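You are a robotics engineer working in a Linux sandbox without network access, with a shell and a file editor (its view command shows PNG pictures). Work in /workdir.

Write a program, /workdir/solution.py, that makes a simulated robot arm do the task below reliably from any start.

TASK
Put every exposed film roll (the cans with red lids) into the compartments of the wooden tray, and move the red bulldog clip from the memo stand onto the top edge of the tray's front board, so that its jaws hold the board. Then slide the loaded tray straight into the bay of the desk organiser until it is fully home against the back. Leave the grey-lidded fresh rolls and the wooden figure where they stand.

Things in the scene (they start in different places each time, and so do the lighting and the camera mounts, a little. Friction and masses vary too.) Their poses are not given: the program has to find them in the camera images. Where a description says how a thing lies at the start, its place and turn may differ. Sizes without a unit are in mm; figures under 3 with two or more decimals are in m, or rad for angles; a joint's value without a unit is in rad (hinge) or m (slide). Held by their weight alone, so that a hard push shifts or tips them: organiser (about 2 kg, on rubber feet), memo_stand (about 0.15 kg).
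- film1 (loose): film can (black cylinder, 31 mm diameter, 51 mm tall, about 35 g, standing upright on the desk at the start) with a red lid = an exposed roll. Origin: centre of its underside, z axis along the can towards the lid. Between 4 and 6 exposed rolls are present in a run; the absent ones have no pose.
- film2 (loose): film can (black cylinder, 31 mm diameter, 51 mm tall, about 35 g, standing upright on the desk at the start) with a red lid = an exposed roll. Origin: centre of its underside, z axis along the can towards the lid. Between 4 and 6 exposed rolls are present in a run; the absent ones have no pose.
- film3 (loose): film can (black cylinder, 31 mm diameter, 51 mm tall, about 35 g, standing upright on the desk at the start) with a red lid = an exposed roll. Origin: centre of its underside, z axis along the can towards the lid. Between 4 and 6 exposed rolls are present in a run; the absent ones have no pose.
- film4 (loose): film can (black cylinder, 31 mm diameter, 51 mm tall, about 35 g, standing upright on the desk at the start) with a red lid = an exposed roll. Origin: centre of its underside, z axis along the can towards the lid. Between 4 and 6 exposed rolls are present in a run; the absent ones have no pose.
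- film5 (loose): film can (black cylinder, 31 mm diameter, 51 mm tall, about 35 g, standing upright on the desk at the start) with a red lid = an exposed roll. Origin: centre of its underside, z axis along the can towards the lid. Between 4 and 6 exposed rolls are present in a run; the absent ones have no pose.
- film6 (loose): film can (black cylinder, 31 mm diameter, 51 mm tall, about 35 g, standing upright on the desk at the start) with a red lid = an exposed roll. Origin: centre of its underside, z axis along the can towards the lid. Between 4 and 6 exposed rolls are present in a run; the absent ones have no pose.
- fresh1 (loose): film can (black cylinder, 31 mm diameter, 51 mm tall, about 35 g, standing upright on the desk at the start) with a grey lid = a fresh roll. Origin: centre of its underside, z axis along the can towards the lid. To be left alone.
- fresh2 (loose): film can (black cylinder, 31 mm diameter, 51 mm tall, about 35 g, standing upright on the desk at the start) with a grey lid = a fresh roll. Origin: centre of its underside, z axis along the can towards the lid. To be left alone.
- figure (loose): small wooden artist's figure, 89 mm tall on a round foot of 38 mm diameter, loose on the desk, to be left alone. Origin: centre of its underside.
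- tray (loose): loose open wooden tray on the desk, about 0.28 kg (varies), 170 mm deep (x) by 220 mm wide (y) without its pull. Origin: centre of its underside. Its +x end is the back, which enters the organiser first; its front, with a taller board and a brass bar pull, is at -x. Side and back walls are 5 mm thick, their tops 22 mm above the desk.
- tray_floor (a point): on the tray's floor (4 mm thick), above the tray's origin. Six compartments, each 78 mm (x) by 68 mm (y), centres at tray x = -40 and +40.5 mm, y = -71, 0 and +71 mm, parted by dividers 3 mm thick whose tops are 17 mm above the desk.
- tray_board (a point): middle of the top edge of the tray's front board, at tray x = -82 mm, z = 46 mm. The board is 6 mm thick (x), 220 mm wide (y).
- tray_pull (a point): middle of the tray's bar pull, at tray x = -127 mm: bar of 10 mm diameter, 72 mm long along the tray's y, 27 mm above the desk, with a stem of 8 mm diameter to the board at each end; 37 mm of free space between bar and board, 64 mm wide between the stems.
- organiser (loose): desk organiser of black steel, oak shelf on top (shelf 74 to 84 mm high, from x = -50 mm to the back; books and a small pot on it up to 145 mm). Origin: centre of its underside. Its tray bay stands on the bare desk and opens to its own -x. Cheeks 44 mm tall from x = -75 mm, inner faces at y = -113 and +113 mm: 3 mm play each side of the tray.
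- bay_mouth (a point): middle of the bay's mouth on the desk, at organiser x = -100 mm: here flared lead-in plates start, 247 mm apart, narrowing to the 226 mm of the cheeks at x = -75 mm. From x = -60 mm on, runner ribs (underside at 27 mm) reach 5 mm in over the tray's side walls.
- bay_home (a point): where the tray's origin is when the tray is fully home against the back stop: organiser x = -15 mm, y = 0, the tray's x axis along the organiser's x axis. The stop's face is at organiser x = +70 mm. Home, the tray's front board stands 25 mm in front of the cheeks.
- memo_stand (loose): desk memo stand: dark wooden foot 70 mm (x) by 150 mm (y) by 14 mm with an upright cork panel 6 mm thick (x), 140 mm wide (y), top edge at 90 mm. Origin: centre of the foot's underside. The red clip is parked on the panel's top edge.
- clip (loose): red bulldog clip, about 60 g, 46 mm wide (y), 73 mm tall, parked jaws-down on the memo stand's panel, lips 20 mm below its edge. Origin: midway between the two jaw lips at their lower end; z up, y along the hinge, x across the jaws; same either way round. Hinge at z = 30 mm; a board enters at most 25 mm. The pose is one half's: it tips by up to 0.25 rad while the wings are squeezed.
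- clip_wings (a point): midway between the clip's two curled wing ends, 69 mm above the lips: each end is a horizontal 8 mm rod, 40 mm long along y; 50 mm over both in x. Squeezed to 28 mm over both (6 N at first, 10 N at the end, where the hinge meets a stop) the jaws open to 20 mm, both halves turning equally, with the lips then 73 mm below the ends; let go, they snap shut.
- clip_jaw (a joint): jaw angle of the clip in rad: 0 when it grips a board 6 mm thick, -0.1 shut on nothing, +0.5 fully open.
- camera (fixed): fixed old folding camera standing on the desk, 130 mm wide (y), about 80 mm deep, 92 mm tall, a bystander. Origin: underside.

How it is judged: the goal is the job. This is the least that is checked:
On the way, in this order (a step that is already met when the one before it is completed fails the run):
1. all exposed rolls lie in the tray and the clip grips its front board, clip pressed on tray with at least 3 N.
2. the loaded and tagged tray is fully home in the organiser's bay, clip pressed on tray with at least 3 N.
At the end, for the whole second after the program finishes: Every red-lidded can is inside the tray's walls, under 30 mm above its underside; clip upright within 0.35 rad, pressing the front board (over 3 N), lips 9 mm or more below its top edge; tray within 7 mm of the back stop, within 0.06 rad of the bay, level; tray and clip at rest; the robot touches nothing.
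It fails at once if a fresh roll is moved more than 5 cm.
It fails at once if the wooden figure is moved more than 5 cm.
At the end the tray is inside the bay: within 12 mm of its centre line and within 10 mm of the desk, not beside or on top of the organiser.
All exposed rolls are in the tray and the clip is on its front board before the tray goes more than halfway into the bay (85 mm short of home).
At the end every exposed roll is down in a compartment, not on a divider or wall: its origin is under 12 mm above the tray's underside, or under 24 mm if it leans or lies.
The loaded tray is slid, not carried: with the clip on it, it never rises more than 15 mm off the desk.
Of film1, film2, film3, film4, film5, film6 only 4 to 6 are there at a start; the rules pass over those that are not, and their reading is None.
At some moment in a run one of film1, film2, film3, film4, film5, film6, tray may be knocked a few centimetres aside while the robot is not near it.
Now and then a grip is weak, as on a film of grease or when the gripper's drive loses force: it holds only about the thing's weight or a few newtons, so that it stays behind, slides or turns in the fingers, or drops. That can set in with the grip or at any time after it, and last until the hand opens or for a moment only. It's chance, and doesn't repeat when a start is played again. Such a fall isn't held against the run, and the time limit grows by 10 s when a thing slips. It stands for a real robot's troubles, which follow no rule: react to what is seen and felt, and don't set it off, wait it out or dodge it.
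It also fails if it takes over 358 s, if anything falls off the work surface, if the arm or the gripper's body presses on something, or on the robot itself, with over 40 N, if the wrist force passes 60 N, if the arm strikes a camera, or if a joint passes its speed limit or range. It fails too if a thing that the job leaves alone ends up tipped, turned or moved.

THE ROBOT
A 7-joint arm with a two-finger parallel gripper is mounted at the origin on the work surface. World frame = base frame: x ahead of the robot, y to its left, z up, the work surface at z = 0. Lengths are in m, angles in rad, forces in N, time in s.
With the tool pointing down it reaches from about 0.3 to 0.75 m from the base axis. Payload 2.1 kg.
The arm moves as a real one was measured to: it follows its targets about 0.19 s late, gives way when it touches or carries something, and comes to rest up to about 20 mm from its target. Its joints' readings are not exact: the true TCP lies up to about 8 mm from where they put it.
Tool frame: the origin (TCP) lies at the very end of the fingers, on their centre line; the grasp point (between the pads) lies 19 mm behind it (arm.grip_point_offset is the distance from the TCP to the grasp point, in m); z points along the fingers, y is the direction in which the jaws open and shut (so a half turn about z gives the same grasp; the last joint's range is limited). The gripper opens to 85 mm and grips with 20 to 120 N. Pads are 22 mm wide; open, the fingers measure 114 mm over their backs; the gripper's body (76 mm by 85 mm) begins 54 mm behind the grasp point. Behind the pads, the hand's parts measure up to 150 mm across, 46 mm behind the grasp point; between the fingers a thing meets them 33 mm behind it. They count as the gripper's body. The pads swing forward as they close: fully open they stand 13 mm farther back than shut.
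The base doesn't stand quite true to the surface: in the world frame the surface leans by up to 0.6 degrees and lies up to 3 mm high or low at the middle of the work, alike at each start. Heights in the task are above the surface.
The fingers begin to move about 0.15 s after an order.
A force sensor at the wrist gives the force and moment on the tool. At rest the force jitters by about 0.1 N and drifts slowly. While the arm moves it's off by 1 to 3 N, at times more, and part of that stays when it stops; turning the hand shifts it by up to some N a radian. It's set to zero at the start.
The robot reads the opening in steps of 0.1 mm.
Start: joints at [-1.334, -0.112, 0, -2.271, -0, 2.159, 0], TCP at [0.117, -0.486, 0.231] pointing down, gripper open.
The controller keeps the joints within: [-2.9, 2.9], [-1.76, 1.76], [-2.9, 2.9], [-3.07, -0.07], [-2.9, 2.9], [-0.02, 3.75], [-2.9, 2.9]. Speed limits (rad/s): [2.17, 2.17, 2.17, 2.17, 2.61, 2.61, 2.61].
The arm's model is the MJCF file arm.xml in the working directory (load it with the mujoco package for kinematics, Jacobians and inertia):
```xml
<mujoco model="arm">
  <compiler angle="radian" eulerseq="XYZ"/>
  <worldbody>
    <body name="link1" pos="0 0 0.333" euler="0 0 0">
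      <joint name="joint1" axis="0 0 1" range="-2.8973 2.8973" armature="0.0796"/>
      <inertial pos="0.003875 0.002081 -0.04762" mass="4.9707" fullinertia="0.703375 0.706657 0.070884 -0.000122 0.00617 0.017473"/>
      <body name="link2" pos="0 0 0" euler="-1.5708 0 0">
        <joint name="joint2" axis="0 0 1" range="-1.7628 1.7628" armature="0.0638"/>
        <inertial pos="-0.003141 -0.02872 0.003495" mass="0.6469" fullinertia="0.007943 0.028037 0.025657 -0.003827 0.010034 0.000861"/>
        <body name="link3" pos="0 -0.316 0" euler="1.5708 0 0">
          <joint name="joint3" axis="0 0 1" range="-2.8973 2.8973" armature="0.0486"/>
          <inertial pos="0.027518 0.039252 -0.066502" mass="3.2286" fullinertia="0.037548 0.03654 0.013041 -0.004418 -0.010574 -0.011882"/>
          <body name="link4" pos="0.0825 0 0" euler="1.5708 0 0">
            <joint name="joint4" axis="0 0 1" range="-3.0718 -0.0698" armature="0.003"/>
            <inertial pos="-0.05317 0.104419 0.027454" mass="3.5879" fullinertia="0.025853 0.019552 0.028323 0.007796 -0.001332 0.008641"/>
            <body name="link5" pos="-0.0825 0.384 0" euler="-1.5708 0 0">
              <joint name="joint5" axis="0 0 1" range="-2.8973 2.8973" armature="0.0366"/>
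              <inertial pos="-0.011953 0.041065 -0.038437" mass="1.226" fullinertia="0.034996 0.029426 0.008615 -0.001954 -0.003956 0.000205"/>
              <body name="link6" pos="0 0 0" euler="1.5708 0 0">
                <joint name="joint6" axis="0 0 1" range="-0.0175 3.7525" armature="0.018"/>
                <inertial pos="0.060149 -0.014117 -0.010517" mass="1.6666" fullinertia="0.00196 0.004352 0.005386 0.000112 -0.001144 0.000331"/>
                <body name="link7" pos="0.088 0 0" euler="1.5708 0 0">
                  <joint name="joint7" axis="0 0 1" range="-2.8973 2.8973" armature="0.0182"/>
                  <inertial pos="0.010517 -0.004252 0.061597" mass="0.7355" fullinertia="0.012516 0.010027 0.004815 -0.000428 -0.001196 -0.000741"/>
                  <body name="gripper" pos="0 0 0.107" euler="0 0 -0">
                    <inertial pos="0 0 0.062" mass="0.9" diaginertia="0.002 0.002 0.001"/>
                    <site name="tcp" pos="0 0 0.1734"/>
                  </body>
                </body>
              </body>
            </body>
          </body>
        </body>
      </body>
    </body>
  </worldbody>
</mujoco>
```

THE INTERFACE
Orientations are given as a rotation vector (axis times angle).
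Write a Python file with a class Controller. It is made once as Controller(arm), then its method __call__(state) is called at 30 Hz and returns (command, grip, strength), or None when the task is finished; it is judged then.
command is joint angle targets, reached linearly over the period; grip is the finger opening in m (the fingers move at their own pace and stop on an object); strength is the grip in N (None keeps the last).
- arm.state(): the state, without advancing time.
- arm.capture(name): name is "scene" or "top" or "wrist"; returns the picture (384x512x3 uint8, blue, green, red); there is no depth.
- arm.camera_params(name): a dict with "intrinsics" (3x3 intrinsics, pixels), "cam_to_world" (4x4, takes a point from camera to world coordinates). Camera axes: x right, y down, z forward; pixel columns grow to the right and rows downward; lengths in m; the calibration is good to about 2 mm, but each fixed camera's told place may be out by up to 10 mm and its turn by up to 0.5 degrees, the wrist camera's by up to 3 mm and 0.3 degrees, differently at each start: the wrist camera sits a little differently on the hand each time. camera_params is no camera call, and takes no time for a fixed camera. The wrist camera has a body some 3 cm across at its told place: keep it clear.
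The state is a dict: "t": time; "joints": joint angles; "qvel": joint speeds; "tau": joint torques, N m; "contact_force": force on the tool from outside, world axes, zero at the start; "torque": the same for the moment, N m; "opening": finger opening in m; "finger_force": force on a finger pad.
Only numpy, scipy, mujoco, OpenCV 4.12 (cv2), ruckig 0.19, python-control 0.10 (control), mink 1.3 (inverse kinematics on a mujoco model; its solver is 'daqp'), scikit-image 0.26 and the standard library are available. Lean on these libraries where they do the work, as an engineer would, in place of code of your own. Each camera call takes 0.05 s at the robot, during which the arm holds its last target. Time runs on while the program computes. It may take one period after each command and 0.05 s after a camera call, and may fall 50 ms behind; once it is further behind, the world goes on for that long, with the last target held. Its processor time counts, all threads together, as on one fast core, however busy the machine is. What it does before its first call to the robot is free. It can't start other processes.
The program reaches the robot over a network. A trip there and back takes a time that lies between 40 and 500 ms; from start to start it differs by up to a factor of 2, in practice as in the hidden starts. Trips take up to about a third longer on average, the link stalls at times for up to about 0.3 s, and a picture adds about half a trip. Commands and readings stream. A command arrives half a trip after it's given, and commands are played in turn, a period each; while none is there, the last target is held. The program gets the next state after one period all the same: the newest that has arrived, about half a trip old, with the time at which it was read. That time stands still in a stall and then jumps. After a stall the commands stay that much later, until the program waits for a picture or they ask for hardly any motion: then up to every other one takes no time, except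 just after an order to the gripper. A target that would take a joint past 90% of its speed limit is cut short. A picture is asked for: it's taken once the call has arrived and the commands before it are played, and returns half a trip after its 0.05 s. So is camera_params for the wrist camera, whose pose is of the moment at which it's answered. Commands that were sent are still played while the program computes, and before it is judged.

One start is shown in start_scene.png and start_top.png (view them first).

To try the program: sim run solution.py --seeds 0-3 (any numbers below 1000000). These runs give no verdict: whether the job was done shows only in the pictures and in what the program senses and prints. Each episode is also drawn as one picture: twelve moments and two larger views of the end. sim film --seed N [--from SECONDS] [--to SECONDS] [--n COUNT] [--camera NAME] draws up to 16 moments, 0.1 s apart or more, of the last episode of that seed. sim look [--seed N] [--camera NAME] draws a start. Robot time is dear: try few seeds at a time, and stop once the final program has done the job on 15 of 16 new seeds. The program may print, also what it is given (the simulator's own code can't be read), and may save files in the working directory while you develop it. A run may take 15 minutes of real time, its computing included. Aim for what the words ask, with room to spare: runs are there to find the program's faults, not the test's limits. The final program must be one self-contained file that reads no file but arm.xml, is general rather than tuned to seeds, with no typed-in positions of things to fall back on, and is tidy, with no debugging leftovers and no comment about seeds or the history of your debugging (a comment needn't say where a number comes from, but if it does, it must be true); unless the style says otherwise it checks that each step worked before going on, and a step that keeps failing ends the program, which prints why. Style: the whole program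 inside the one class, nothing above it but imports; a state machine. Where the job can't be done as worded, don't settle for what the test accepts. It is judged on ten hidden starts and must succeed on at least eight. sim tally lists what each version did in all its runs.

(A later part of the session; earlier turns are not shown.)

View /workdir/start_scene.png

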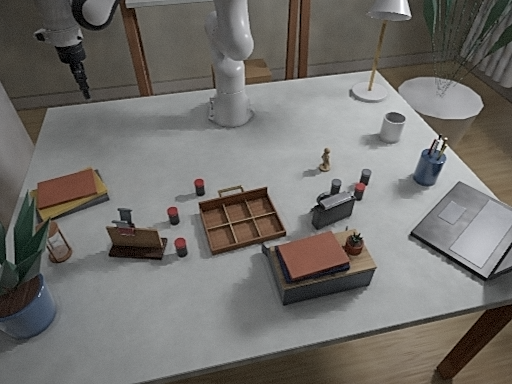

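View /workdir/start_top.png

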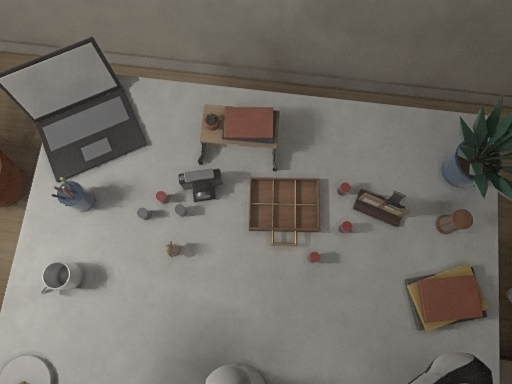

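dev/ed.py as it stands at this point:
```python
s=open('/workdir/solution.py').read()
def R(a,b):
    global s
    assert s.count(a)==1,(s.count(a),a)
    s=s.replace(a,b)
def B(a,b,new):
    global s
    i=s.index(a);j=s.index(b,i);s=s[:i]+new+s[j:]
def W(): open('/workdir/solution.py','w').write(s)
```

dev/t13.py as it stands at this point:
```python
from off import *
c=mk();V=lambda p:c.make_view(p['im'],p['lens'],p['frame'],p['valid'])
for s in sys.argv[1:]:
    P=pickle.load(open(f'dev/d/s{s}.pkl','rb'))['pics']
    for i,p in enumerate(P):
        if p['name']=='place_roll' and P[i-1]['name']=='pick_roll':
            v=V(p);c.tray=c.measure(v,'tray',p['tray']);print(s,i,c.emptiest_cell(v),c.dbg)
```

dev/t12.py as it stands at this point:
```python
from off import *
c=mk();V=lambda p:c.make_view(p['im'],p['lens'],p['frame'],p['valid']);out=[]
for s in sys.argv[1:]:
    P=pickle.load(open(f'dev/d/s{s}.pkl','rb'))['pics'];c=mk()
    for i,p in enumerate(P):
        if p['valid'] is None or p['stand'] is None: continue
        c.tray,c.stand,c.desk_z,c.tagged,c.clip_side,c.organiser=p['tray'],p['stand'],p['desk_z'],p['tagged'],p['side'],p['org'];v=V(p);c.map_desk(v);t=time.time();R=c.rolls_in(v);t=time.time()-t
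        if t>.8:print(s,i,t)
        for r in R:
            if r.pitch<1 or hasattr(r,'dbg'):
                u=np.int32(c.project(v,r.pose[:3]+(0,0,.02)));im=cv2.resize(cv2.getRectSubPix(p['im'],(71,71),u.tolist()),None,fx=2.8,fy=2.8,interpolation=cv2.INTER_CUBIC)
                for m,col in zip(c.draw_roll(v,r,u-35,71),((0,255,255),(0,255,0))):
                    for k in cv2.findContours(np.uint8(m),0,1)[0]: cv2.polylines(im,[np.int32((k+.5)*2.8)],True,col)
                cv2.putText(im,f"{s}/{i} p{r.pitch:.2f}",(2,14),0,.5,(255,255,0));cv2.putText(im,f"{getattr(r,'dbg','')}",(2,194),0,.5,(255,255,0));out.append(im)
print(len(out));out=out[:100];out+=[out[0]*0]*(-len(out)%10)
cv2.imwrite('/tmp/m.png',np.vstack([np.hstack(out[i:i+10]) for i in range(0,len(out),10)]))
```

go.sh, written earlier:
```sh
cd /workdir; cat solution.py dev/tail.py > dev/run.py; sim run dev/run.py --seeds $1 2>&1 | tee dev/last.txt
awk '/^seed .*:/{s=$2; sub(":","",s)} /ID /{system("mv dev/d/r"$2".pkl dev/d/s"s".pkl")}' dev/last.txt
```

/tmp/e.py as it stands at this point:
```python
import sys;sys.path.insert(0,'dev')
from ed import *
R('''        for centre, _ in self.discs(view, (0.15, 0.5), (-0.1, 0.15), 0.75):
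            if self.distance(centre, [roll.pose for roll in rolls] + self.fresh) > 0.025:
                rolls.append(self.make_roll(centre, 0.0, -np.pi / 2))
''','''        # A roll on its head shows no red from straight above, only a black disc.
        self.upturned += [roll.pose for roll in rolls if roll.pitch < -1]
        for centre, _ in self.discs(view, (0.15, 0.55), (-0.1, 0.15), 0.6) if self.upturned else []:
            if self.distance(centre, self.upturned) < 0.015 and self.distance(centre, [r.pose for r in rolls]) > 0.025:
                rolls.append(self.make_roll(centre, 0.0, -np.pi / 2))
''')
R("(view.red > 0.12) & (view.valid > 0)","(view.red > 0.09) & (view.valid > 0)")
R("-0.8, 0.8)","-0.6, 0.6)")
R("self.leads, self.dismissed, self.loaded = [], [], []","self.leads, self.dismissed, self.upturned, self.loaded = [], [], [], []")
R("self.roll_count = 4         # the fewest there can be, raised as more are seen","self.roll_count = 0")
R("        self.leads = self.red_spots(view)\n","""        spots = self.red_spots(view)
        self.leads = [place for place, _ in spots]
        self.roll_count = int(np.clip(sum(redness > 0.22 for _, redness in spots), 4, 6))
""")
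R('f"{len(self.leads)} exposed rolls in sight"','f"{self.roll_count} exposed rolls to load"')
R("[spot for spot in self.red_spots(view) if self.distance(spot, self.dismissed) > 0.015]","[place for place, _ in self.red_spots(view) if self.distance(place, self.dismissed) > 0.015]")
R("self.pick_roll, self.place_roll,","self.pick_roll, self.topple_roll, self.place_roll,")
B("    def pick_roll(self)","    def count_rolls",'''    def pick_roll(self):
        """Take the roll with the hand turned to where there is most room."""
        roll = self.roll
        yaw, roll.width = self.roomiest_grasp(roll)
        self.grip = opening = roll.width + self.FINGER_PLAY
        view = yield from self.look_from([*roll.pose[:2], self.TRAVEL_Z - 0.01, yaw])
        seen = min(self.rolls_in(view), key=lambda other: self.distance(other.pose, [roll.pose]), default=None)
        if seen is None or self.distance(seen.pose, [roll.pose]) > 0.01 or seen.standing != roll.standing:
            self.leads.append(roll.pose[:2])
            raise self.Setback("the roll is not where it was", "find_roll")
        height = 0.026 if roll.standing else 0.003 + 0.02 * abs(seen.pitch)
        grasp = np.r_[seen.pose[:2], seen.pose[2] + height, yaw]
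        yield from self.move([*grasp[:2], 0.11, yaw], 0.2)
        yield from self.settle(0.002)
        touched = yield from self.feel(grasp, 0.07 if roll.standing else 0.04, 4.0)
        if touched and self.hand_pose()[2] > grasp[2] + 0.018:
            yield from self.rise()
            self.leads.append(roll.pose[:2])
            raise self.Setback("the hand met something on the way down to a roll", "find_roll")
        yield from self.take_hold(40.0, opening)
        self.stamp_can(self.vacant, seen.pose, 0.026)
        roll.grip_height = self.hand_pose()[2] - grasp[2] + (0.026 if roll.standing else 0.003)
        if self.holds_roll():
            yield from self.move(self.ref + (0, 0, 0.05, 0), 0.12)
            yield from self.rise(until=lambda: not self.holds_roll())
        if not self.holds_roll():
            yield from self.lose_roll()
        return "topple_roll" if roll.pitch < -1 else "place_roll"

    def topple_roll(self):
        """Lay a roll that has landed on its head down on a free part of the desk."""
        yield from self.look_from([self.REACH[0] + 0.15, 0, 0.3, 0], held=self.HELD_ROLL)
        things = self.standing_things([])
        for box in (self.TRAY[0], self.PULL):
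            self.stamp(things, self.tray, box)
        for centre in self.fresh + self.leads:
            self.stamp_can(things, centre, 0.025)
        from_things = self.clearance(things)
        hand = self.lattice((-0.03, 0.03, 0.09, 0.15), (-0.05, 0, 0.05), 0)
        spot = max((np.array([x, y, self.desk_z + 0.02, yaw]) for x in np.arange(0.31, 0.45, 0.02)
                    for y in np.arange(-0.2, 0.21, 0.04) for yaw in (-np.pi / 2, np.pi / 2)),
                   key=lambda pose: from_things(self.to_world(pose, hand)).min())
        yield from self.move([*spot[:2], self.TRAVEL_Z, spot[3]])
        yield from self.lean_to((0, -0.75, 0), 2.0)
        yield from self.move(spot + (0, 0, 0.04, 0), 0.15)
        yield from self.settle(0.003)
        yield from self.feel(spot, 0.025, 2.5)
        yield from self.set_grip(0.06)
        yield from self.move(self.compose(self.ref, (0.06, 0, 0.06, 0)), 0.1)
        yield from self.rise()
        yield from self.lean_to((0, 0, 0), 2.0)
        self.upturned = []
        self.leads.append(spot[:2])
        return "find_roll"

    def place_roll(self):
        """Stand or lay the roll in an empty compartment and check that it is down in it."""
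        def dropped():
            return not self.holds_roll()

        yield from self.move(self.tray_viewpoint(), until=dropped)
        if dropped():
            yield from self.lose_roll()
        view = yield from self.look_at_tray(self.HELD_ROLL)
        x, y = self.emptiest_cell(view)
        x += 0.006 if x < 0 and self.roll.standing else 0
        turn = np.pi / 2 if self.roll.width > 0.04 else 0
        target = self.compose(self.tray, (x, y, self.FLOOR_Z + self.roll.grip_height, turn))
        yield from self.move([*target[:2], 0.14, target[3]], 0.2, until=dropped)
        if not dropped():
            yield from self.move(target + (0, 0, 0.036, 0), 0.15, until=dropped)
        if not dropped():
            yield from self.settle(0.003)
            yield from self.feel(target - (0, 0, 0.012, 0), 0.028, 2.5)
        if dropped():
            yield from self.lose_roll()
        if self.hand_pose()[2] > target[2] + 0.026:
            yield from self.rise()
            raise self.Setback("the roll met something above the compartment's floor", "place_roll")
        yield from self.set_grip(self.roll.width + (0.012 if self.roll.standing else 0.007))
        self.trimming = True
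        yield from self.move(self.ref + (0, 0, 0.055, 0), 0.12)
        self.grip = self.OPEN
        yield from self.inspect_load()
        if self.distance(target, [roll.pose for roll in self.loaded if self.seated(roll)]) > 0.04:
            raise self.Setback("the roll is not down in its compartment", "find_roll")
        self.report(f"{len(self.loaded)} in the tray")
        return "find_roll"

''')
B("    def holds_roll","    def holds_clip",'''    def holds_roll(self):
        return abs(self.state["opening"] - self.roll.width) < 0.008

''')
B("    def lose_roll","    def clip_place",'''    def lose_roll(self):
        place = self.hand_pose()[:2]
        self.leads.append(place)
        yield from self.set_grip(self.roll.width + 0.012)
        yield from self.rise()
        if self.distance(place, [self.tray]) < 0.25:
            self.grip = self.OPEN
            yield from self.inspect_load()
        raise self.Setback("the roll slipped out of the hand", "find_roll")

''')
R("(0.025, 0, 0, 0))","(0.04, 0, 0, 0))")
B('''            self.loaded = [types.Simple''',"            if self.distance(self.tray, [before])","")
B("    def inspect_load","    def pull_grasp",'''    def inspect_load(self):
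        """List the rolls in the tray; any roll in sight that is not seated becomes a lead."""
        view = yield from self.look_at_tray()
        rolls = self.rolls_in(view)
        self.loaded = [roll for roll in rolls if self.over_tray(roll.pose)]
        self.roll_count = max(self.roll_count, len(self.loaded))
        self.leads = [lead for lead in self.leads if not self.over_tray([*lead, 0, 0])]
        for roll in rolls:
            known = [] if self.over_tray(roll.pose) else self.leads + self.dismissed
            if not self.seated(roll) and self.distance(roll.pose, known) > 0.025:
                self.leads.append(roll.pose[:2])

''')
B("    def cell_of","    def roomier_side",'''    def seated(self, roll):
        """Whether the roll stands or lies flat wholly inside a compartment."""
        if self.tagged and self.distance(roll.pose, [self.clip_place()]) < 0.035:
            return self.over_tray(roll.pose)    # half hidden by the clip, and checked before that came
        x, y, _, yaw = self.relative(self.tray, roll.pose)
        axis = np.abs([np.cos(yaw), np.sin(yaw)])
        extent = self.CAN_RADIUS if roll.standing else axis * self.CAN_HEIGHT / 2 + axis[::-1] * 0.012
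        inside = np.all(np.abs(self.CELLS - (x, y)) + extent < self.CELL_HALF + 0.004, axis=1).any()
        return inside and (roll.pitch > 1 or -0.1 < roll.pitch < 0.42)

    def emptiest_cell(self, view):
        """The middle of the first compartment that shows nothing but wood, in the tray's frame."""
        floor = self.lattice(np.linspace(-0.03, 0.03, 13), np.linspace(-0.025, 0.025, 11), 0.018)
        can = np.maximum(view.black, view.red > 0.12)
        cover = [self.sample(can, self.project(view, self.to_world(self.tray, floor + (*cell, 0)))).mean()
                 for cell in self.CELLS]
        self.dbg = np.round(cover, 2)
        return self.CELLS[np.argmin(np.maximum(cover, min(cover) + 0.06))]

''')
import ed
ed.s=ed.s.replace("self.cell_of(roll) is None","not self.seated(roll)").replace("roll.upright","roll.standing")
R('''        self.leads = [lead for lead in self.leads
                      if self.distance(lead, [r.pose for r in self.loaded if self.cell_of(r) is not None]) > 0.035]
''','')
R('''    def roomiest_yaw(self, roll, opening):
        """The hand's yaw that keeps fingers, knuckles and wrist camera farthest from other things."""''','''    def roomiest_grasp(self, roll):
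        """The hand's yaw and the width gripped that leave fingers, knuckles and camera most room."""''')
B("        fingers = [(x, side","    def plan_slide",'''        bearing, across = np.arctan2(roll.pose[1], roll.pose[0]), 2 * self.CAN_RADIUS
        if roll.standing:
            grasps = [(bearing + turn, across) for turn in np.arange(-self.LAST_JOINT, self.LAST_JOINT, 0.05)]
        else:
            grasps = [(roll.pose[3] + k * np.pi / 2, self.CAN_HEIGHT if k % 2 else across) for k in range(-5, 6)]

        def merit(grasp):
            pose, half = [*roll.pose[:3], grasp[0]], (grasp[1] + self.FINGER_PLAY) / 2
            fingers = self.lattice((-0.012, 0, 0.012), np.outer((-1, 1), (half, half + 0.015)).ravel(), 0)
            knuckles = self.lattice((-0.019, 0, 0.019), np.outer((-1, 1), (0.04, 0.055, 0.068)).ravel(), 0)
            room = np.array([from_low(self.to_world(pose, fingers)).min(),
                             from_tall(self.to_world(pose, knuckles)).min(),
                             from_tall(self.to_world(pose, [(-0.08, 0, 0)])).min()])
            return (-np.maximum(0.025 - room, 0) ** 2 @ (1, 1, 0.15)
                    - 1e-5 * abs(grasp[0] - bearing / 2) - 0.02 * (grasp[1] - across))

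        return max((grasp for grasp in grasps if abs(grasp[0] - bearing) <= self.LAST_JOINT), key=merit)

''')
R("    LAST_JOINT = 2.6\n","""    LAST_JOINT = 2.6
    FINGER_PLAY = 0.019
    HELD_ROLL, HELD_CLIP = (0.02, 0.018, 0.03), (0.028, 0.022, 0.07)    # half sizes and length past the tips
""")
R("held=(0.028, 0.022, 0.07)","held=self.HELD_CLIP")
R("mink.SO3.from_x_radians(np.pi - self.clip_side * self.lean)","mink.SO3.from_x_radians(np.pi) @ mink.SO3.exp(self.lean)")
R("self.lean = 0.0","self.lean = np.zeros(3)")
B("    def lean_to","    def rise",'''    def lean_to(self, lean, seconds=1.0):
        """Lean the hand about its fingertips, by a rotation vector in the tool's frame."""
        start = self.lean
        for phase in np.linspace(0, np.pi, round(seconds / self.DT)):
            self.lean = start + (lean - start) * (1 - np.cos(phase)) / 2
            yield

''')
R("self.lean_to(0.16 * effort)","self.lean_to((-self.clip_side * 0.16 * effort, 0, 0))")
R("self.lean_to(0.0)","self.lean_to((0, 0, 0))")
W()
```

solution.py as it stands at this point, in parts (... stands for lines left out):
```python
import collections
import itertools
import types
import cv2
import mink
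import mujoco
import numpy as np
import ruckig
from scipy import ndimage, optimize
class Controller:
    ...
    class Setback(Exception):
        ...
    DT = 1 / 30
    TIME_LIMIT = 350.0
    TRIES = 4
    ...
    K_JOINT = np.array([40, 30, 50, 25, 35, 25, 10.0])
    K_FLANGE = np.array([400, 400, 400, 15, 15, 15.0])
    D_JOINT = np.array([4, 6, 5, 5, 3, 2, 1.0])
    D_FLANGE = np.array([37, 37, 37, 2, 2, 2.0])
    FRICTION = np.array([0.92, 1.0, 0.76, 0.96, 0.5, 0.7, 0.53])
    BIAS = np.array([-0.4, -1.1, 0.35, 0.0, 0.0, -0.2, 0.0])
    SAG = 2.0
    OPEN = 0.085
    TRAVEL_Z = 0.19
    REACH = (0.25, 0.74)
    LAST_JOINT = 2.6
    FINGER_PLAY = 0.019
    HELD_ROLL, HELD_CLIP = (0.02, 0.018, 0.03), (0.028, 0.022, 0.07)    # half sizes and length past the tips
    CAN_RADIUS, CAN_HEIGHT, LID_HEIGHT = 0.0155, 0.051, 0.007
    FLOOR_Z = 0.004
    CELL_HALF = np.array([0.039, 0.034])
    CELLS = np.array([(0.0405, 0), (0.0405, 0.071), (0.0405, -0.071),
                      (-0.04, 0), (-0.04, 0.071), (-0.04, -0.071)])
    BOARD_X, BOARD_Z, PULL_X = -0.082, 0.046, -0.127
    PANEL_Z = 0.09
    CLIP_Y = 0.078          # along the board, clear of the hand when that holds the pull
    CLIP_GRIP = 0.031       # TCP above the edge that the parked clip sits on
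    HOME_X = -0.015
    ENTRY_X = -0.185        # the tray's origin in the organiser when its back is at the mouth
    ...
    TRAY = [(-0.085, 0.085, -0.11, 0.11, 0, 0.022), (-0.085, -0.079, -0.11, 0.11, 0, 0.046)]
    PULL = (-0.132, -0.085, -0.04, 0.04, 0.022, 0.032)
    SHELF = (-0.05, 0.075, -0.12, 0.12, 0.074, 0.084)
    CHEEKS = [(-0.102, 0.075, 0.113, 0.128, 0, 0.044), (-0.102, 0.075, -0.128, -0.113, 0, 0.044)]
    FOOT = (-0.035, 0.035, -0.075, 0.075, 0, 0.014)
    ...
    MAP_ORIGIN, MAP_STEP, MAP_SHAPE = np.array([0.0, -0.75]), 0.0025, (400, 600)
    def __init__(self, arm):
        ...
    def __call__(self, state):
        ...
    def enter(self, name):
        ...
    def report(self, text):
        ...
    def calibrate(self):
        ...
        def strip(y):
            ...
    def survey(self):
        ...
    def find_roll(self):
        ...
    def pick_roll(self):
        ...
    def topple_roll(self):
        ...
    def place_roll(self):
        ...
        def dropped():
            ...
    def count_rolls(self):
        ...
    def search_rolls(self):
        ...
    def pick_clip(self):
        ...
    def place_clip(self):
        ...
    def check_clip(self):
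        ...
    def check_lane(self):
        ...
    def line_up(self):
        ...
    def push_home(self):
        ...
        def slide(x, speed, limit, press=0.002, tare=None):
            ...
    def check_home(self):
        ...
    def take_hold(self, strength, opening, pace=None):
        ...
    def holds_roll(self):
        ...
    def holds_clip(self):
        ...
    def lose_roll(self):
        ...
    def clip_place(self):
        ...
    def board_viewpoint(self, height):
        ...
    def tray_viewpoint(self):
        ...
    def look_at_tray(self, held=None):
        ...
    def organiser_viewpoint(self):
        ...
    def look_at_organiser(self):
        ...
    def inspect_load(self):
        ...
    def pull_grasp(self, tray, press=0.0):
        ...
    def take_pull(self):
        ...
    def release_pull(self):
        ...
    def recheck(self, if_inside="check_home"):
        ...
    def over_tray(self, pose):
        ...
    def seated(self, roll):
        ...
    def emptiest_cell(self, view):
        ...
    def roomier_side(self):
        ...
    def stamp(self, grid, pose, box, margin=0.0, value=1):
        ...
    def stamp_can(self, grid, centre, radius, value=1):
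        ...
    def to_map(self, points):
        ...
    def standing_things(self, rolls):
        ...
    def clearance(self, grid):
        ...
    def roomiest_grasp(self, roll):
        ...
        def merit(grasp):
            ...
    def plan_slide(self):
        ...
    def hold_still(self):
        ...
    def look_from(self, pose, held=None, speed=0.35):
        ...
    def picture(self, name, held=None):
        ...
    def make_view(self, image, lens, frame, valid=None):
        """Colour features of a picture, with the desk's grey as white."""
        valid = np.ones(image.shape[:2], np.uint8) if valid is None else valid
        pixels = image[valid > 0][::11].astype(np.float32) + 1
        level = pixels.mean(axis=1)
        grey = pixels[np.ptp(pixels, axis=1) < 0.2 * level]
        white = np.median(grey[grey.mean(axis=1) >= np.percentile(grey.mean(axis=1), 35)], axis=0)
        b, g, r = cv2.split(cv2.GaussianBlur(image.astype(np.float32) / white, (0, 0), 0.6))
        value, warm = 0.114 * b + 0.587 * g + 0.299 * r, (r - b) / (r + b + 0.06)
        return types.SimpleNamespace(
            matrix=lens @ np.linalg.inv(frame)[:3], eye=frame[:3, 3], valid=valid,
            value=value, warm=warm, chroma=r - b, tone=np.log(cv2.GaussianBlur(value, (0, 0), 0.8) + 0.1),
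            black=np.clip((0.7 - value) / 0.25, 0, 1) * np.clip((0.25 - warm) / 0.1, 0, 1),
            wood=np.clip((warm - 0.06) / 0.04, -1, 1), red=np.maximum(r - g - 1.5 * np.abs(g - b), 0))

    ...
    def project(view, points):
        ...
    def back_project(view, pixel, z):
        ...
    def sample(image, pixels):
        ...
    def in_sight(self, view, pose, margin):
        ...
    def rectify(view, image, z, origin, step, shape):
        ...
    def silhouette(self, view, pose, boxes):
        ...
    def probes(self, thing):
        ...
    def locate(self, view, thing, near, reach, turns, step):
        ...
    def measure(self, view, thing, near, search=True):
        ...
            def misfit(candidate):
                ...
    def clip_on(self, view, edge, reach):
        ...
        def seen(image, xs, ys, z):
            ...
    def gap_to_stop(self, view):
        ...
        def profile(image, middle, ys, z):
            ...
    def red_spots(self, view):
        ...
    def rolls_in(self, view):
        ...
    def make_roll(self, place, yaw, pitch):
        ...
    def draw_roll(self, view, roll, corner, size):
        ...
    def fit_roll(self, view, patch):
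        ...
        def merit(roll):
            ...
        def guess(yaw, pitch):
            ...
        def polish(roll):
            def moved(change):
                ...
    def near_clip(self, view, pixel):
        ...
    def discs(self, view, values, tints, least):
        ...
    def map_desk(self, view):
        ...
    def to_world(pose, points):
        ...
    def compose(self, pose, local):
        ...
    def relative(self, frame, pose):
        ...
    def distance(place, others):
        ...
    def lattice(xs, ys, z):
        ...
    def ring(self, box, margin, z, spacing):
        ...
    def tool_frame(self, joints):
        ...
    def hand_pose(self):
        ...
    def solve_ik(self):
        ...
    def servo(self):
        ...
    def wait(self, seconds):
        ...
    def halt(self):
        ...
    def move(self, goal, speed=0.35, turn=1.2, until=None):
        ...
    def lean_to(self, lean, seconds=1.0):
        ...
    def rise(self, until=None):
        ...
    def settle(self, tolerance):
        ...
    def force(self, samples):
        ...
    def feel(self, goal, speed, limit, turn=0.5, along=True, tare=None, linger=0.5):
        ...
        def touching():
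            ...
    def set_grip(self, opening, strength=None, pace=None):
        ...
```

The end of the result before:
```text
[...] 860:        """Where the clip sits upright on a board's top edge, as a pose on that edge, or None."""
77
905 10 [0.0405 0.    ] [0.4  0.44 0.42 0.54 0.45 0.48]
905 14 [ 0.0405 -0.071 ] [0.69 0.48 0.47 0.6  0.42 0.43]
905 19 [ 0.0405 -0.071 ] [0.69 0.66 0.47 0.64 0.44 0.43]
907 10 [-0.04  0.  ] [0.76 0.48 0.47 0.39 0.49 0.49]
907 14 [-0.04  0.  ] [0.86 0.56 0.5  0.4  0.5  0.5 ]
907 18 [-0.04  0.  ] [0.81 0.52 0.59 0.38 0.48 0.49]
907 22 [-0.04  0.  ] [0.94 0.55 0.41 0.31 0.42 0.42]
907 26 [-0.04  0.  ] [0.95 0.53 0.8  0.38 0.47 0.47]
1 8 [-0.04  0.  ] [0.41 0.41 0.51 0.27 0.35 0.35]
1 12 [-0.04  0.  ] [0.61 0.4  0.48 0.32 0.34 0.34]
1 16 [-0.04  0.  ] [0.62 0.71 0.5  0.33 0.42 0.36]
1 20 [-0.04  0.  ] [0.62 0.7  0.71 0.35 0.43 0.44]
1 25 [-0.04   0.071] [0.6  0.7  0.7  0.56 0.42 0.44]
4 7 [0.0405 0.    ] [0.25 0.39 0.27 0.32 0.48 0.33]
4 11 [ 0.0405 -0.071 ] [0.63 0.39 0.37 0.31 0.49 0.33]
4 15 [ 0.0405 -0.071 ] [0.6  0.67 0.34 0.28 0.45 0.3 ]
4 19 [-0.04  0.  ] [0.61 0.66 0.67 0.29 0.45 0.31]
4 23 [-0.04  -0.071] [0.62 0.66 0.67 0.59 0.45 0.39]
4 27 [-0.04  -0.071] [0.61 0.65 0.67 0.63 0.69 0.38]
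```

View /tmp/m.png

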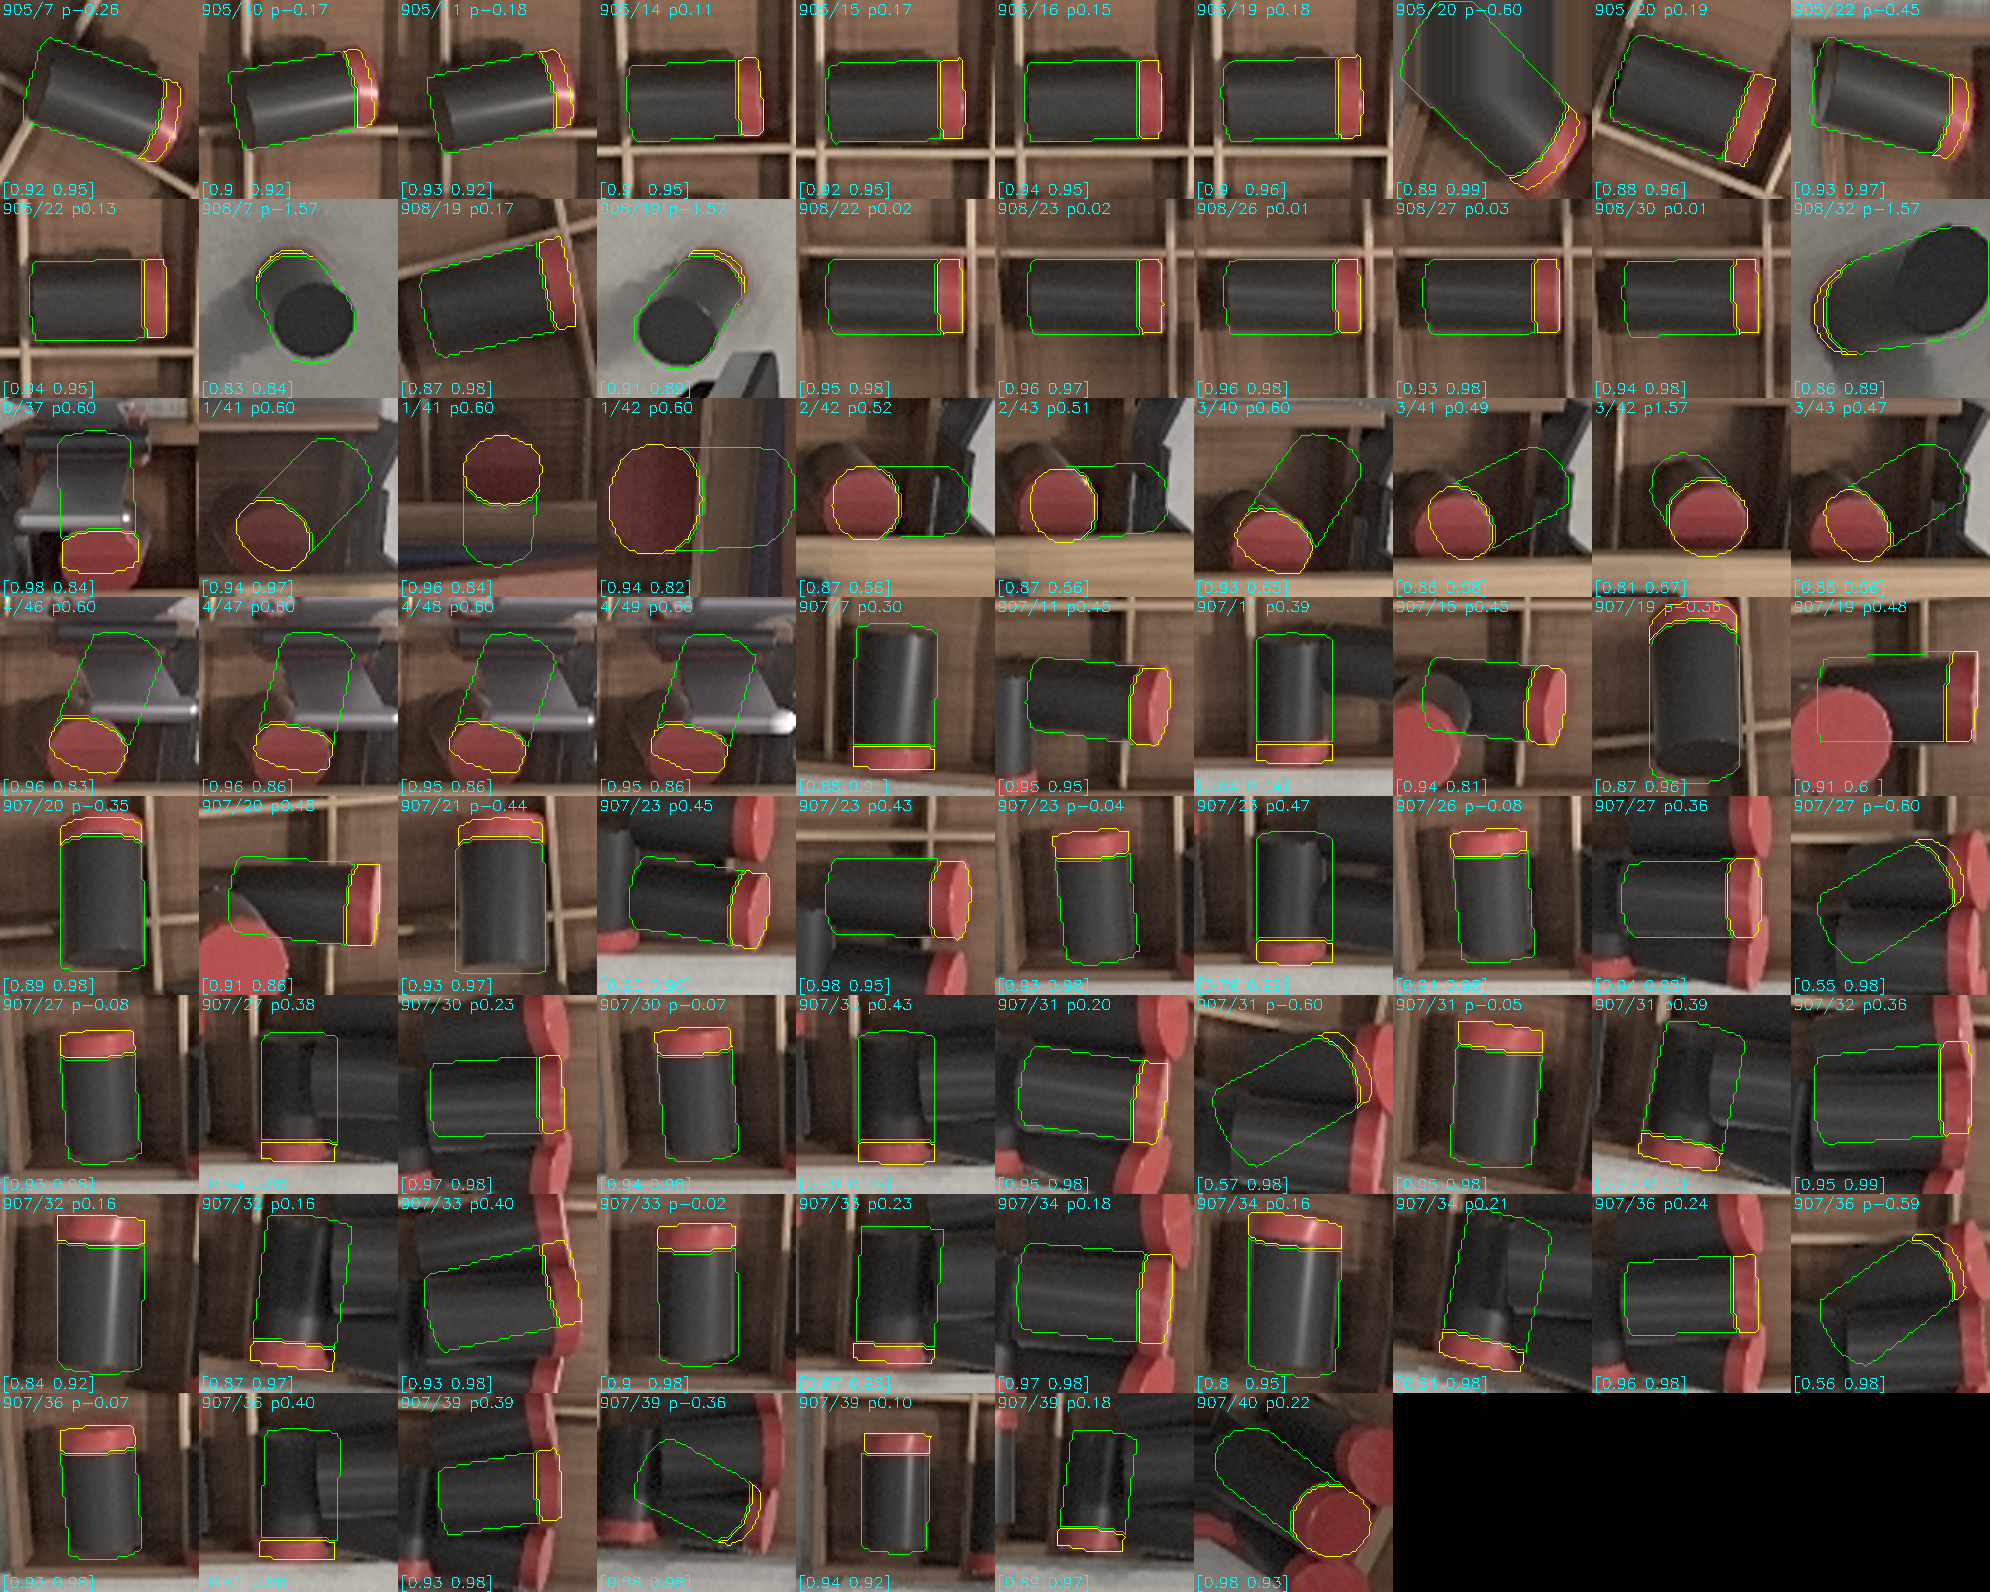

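```bash
cd /workdir; cat > /tmp/e.py <<'E'
import sys;sys.path.insert(0,'dev')
from ed import *
R("np.clip((0.25 - warm) / 0.1, 0, 1)","np.clip((0.18 - warm) / 0.08, 0, 1)")
R("can = np.maximum(view.black, view.red > 0.12)","can = np.float32((view.black > 0.5) & (view.warm < 0.09) | (view.red > 0.15))")
B("        inside = np.all(np.abs(self.CELLS","    def emptiest",'''        room = (self.CELL_HALF - np.abs(self.CELLS - (x, y)) - extent).min(axis=1).max()
        if roll.standing:
            return roll.pitch > 0 and room > -0.004
        return room > 0.005 or room > -0.004 and -0.13 < roll.pitch < 0.5

''')
R("min(cover) + 0.06","min(cover) + 0.08")
W()
E
python /tmp/e.py; python dev/t13.py 905 907 1 4;python dev/t12.py 905 908 | tail -1; sed -i 's/s.n==1 and st\[.t.\]>s.t0+.7/s.n==1 and st["t"]>s.t0+.45/; s/s.n==4 and st\[.t.\]>s.t0+3.2/s.n==4 and st["t"]>s.t0+1.2/' dev/drop.py; sh dev/go.sh 5-8 dev/drop.py
```

```text
905 10 [0.0405 0.    ] [0.   0.   0.   0.23 0.   0.  ]
905 14 [ 0.0405 -0.071 ] [0.3  0.09 0.   0.34 0.   0.  ]
905 19 [ 0.0405 -0.071 ] [0.32 0.32 0.   0.36 0.   0.  ]
907 10 [0.0405 0.071 ] [0.33 0.   0.   0.   0.   0.  ]
907 14 [ 0.0405 -0.071 ] [0.52 0.1  0.   0.   0.   0.  ]
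907 18 [ 0.0405 -0.071 ] [0.47 0.09 0.   0.   0.   0.  ]
907 22 [ 0.0405 -0.071 ] [0.74 0.26 0.   0.   0.   0.  ]
907 26 [-0.04  0.  ] [0.77 0.17 0.49 0.   0.   0.  ]
1 8 [0.0405 0.    ] [0. 0. 0. 0. 0. 0.]
1 12 [0.0405 0.071 ] [0.33 0.   0.   0.   0.   0.  ]
1 16 [ 0.0405 -0.071 ] [0.34 0.33 0.   0.   0.   0.  ]
1 20 [-0.04  0.  ] [0.33 0.33 0.32 0.   0.   0.  ]
1 25 [-0.04   0.071] [0.34 0.33 0.32 0.31 0.   0.  ]
4 7 [0.0405 0.    ] [0. 0. 0. 0. 0. 0.]
4 11 [0.0405 0.071 ] [0.31 0.   0.   0.   0.   0.  ]
4 15 [ 0.0405 -0.071 ] [0.32 0.31 0.   0.   0.   0.  ]
4 19 [-0.04  0.  ] [0.33 0.33 0.33 0.   0.   0.  ]
4 23 [-0.04   0.071] [0.32 0.31 0.33 0.3  0.   0.  ]
4 27 [-0.04  -0.071] [0.33 0.31 0.34 0.3  0.3  0.  ]
20
seed 5: ran (160.19 s, 4.15 s of it while the program computed)
  peaks (forces smoothed over 0.04 s; joint_speed as a share of its limit): {'wrist_N': 46.77, 'joint_speed': 0.59}
  printed:
    ID e13f0d04
       8.7 s  survey: 4 exposed rolls to load
    DROP 20.525
      23.7 s  place_roll: the roll slipped out of the hand
      48.6 s  place_roll: 1 in the tray
      71.5 s  place_roll: 2 in the tray
      83.5 s  pick_roll: the roll slipped out of the hand
    DROP 95.1083
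      97.8 s  place_roll: the roll slipped out of the hand
     126.8 s  place_roll: the roll is not down in its compartment
     153.5 s  place_roll: the roll met something above the compartment's floor
     158.2 s  place_roll: giving up: the tray is not to be seen where it was
seed 6: ran (249.85 s, 5.42 s of it while the program computed)
  peaks (forces smoothed over 0.04 s; joint_speed as a share of its limit): {'wrist_N': 10.69, 'joint_speed': 0.66}
  printed:
    ID ceb4447f
       8.8 s  survey: 5 exposed rolls to load
    DROP 20.3417
      23.1 s  place_roll: the roll slipped out of the hand
      46.0 s  place_roll: 1 in the tray
      69.6 s  place_roll: 2 in the tray
    DROP 81.8667
      83.9 s  place_roll: the roll slipped out of the hand
     105.6 s  place_roll: 3 in the tray
     128.5 s  place_roll: 4 in the tray
     151.2 s  place_roll: 5 in the tray
     189.7 s  check_clip: the clip is on the front board
     192.6 s  check_lane: the tray is -90.2 mm and -0.236 rad off the bay's line
     217.6 s  check_lane: the tray is -3.2 mm and -0.017 rad off the bay's line
     245.2 s  check_home: the tray is 1.9 mm from the back stop
     247.9 s  check_home: done
seed 7: stopped at 113.27 s: the force at the wrist passed 60 N (113.27 s, 2.77 s of it while the program computed)
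  peaks (forces smoothed over 0.04 s; joint_speed as a share of its limit): {'wrist_N': 60.05, 'joint_speed': 0.68}
  printed:
    ID 98af9b8d
       8.0 s  survey: 5 exposed rolls to load
    DROP 18.8833
      21.7 s  place_roll: the roll slipped out of the hand
      43.8 s  place_roll: 2 in the tray
      65.3 s  place_roll: 3 in the tray
    DROP 78.5667
      80.4 s  place_roll: the roll slipped out of the hand
     104.0 s  place_roll: the roll met something above the compartment's floor
seed 8: ran (160.2 s, 3.08 s of it while the program computed)
  peaks (forces smoothed over 0.04 s; joint_speed as a share of its limit): {'wrist_N': 6.48, 'joint_speed': 0.65}
  printed:
    ID d0b8f030
       8.3 s  survey: 6 exposed rolls to load
    DROP 21.7
      22.5 s  place_roll: the roll slipped out of the hand
      47.3 s  place_roll: 1 in the tray
      68.9 s  place_roll: 2 in the tray
    DROP 81.4167
      83.2 s  place_roll: the roll slipped out of the hand
     106.0 s  place_roll: 4 in the tray
     128.8 s  place_roll: 5 in the tray
     139.7 s  count_rolls: a roll is missing
     158.2 s  search_rolls: giving up: the missing roll is nowhere in sight
seed 5 drawn, picture: /workdir/pics/film_18_5.png
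seed 6 drawn, picture: /workdir/pics/film_18_6.png
seed 7 drawn, picture: /workdir/pics/film_18_7.png
seed 8 drawn, picture: /workdir/pics/film_18_8.png
4 run
mv: cannot stat 'dev/d/r98af9b8d.pkl': No such file or directory
```

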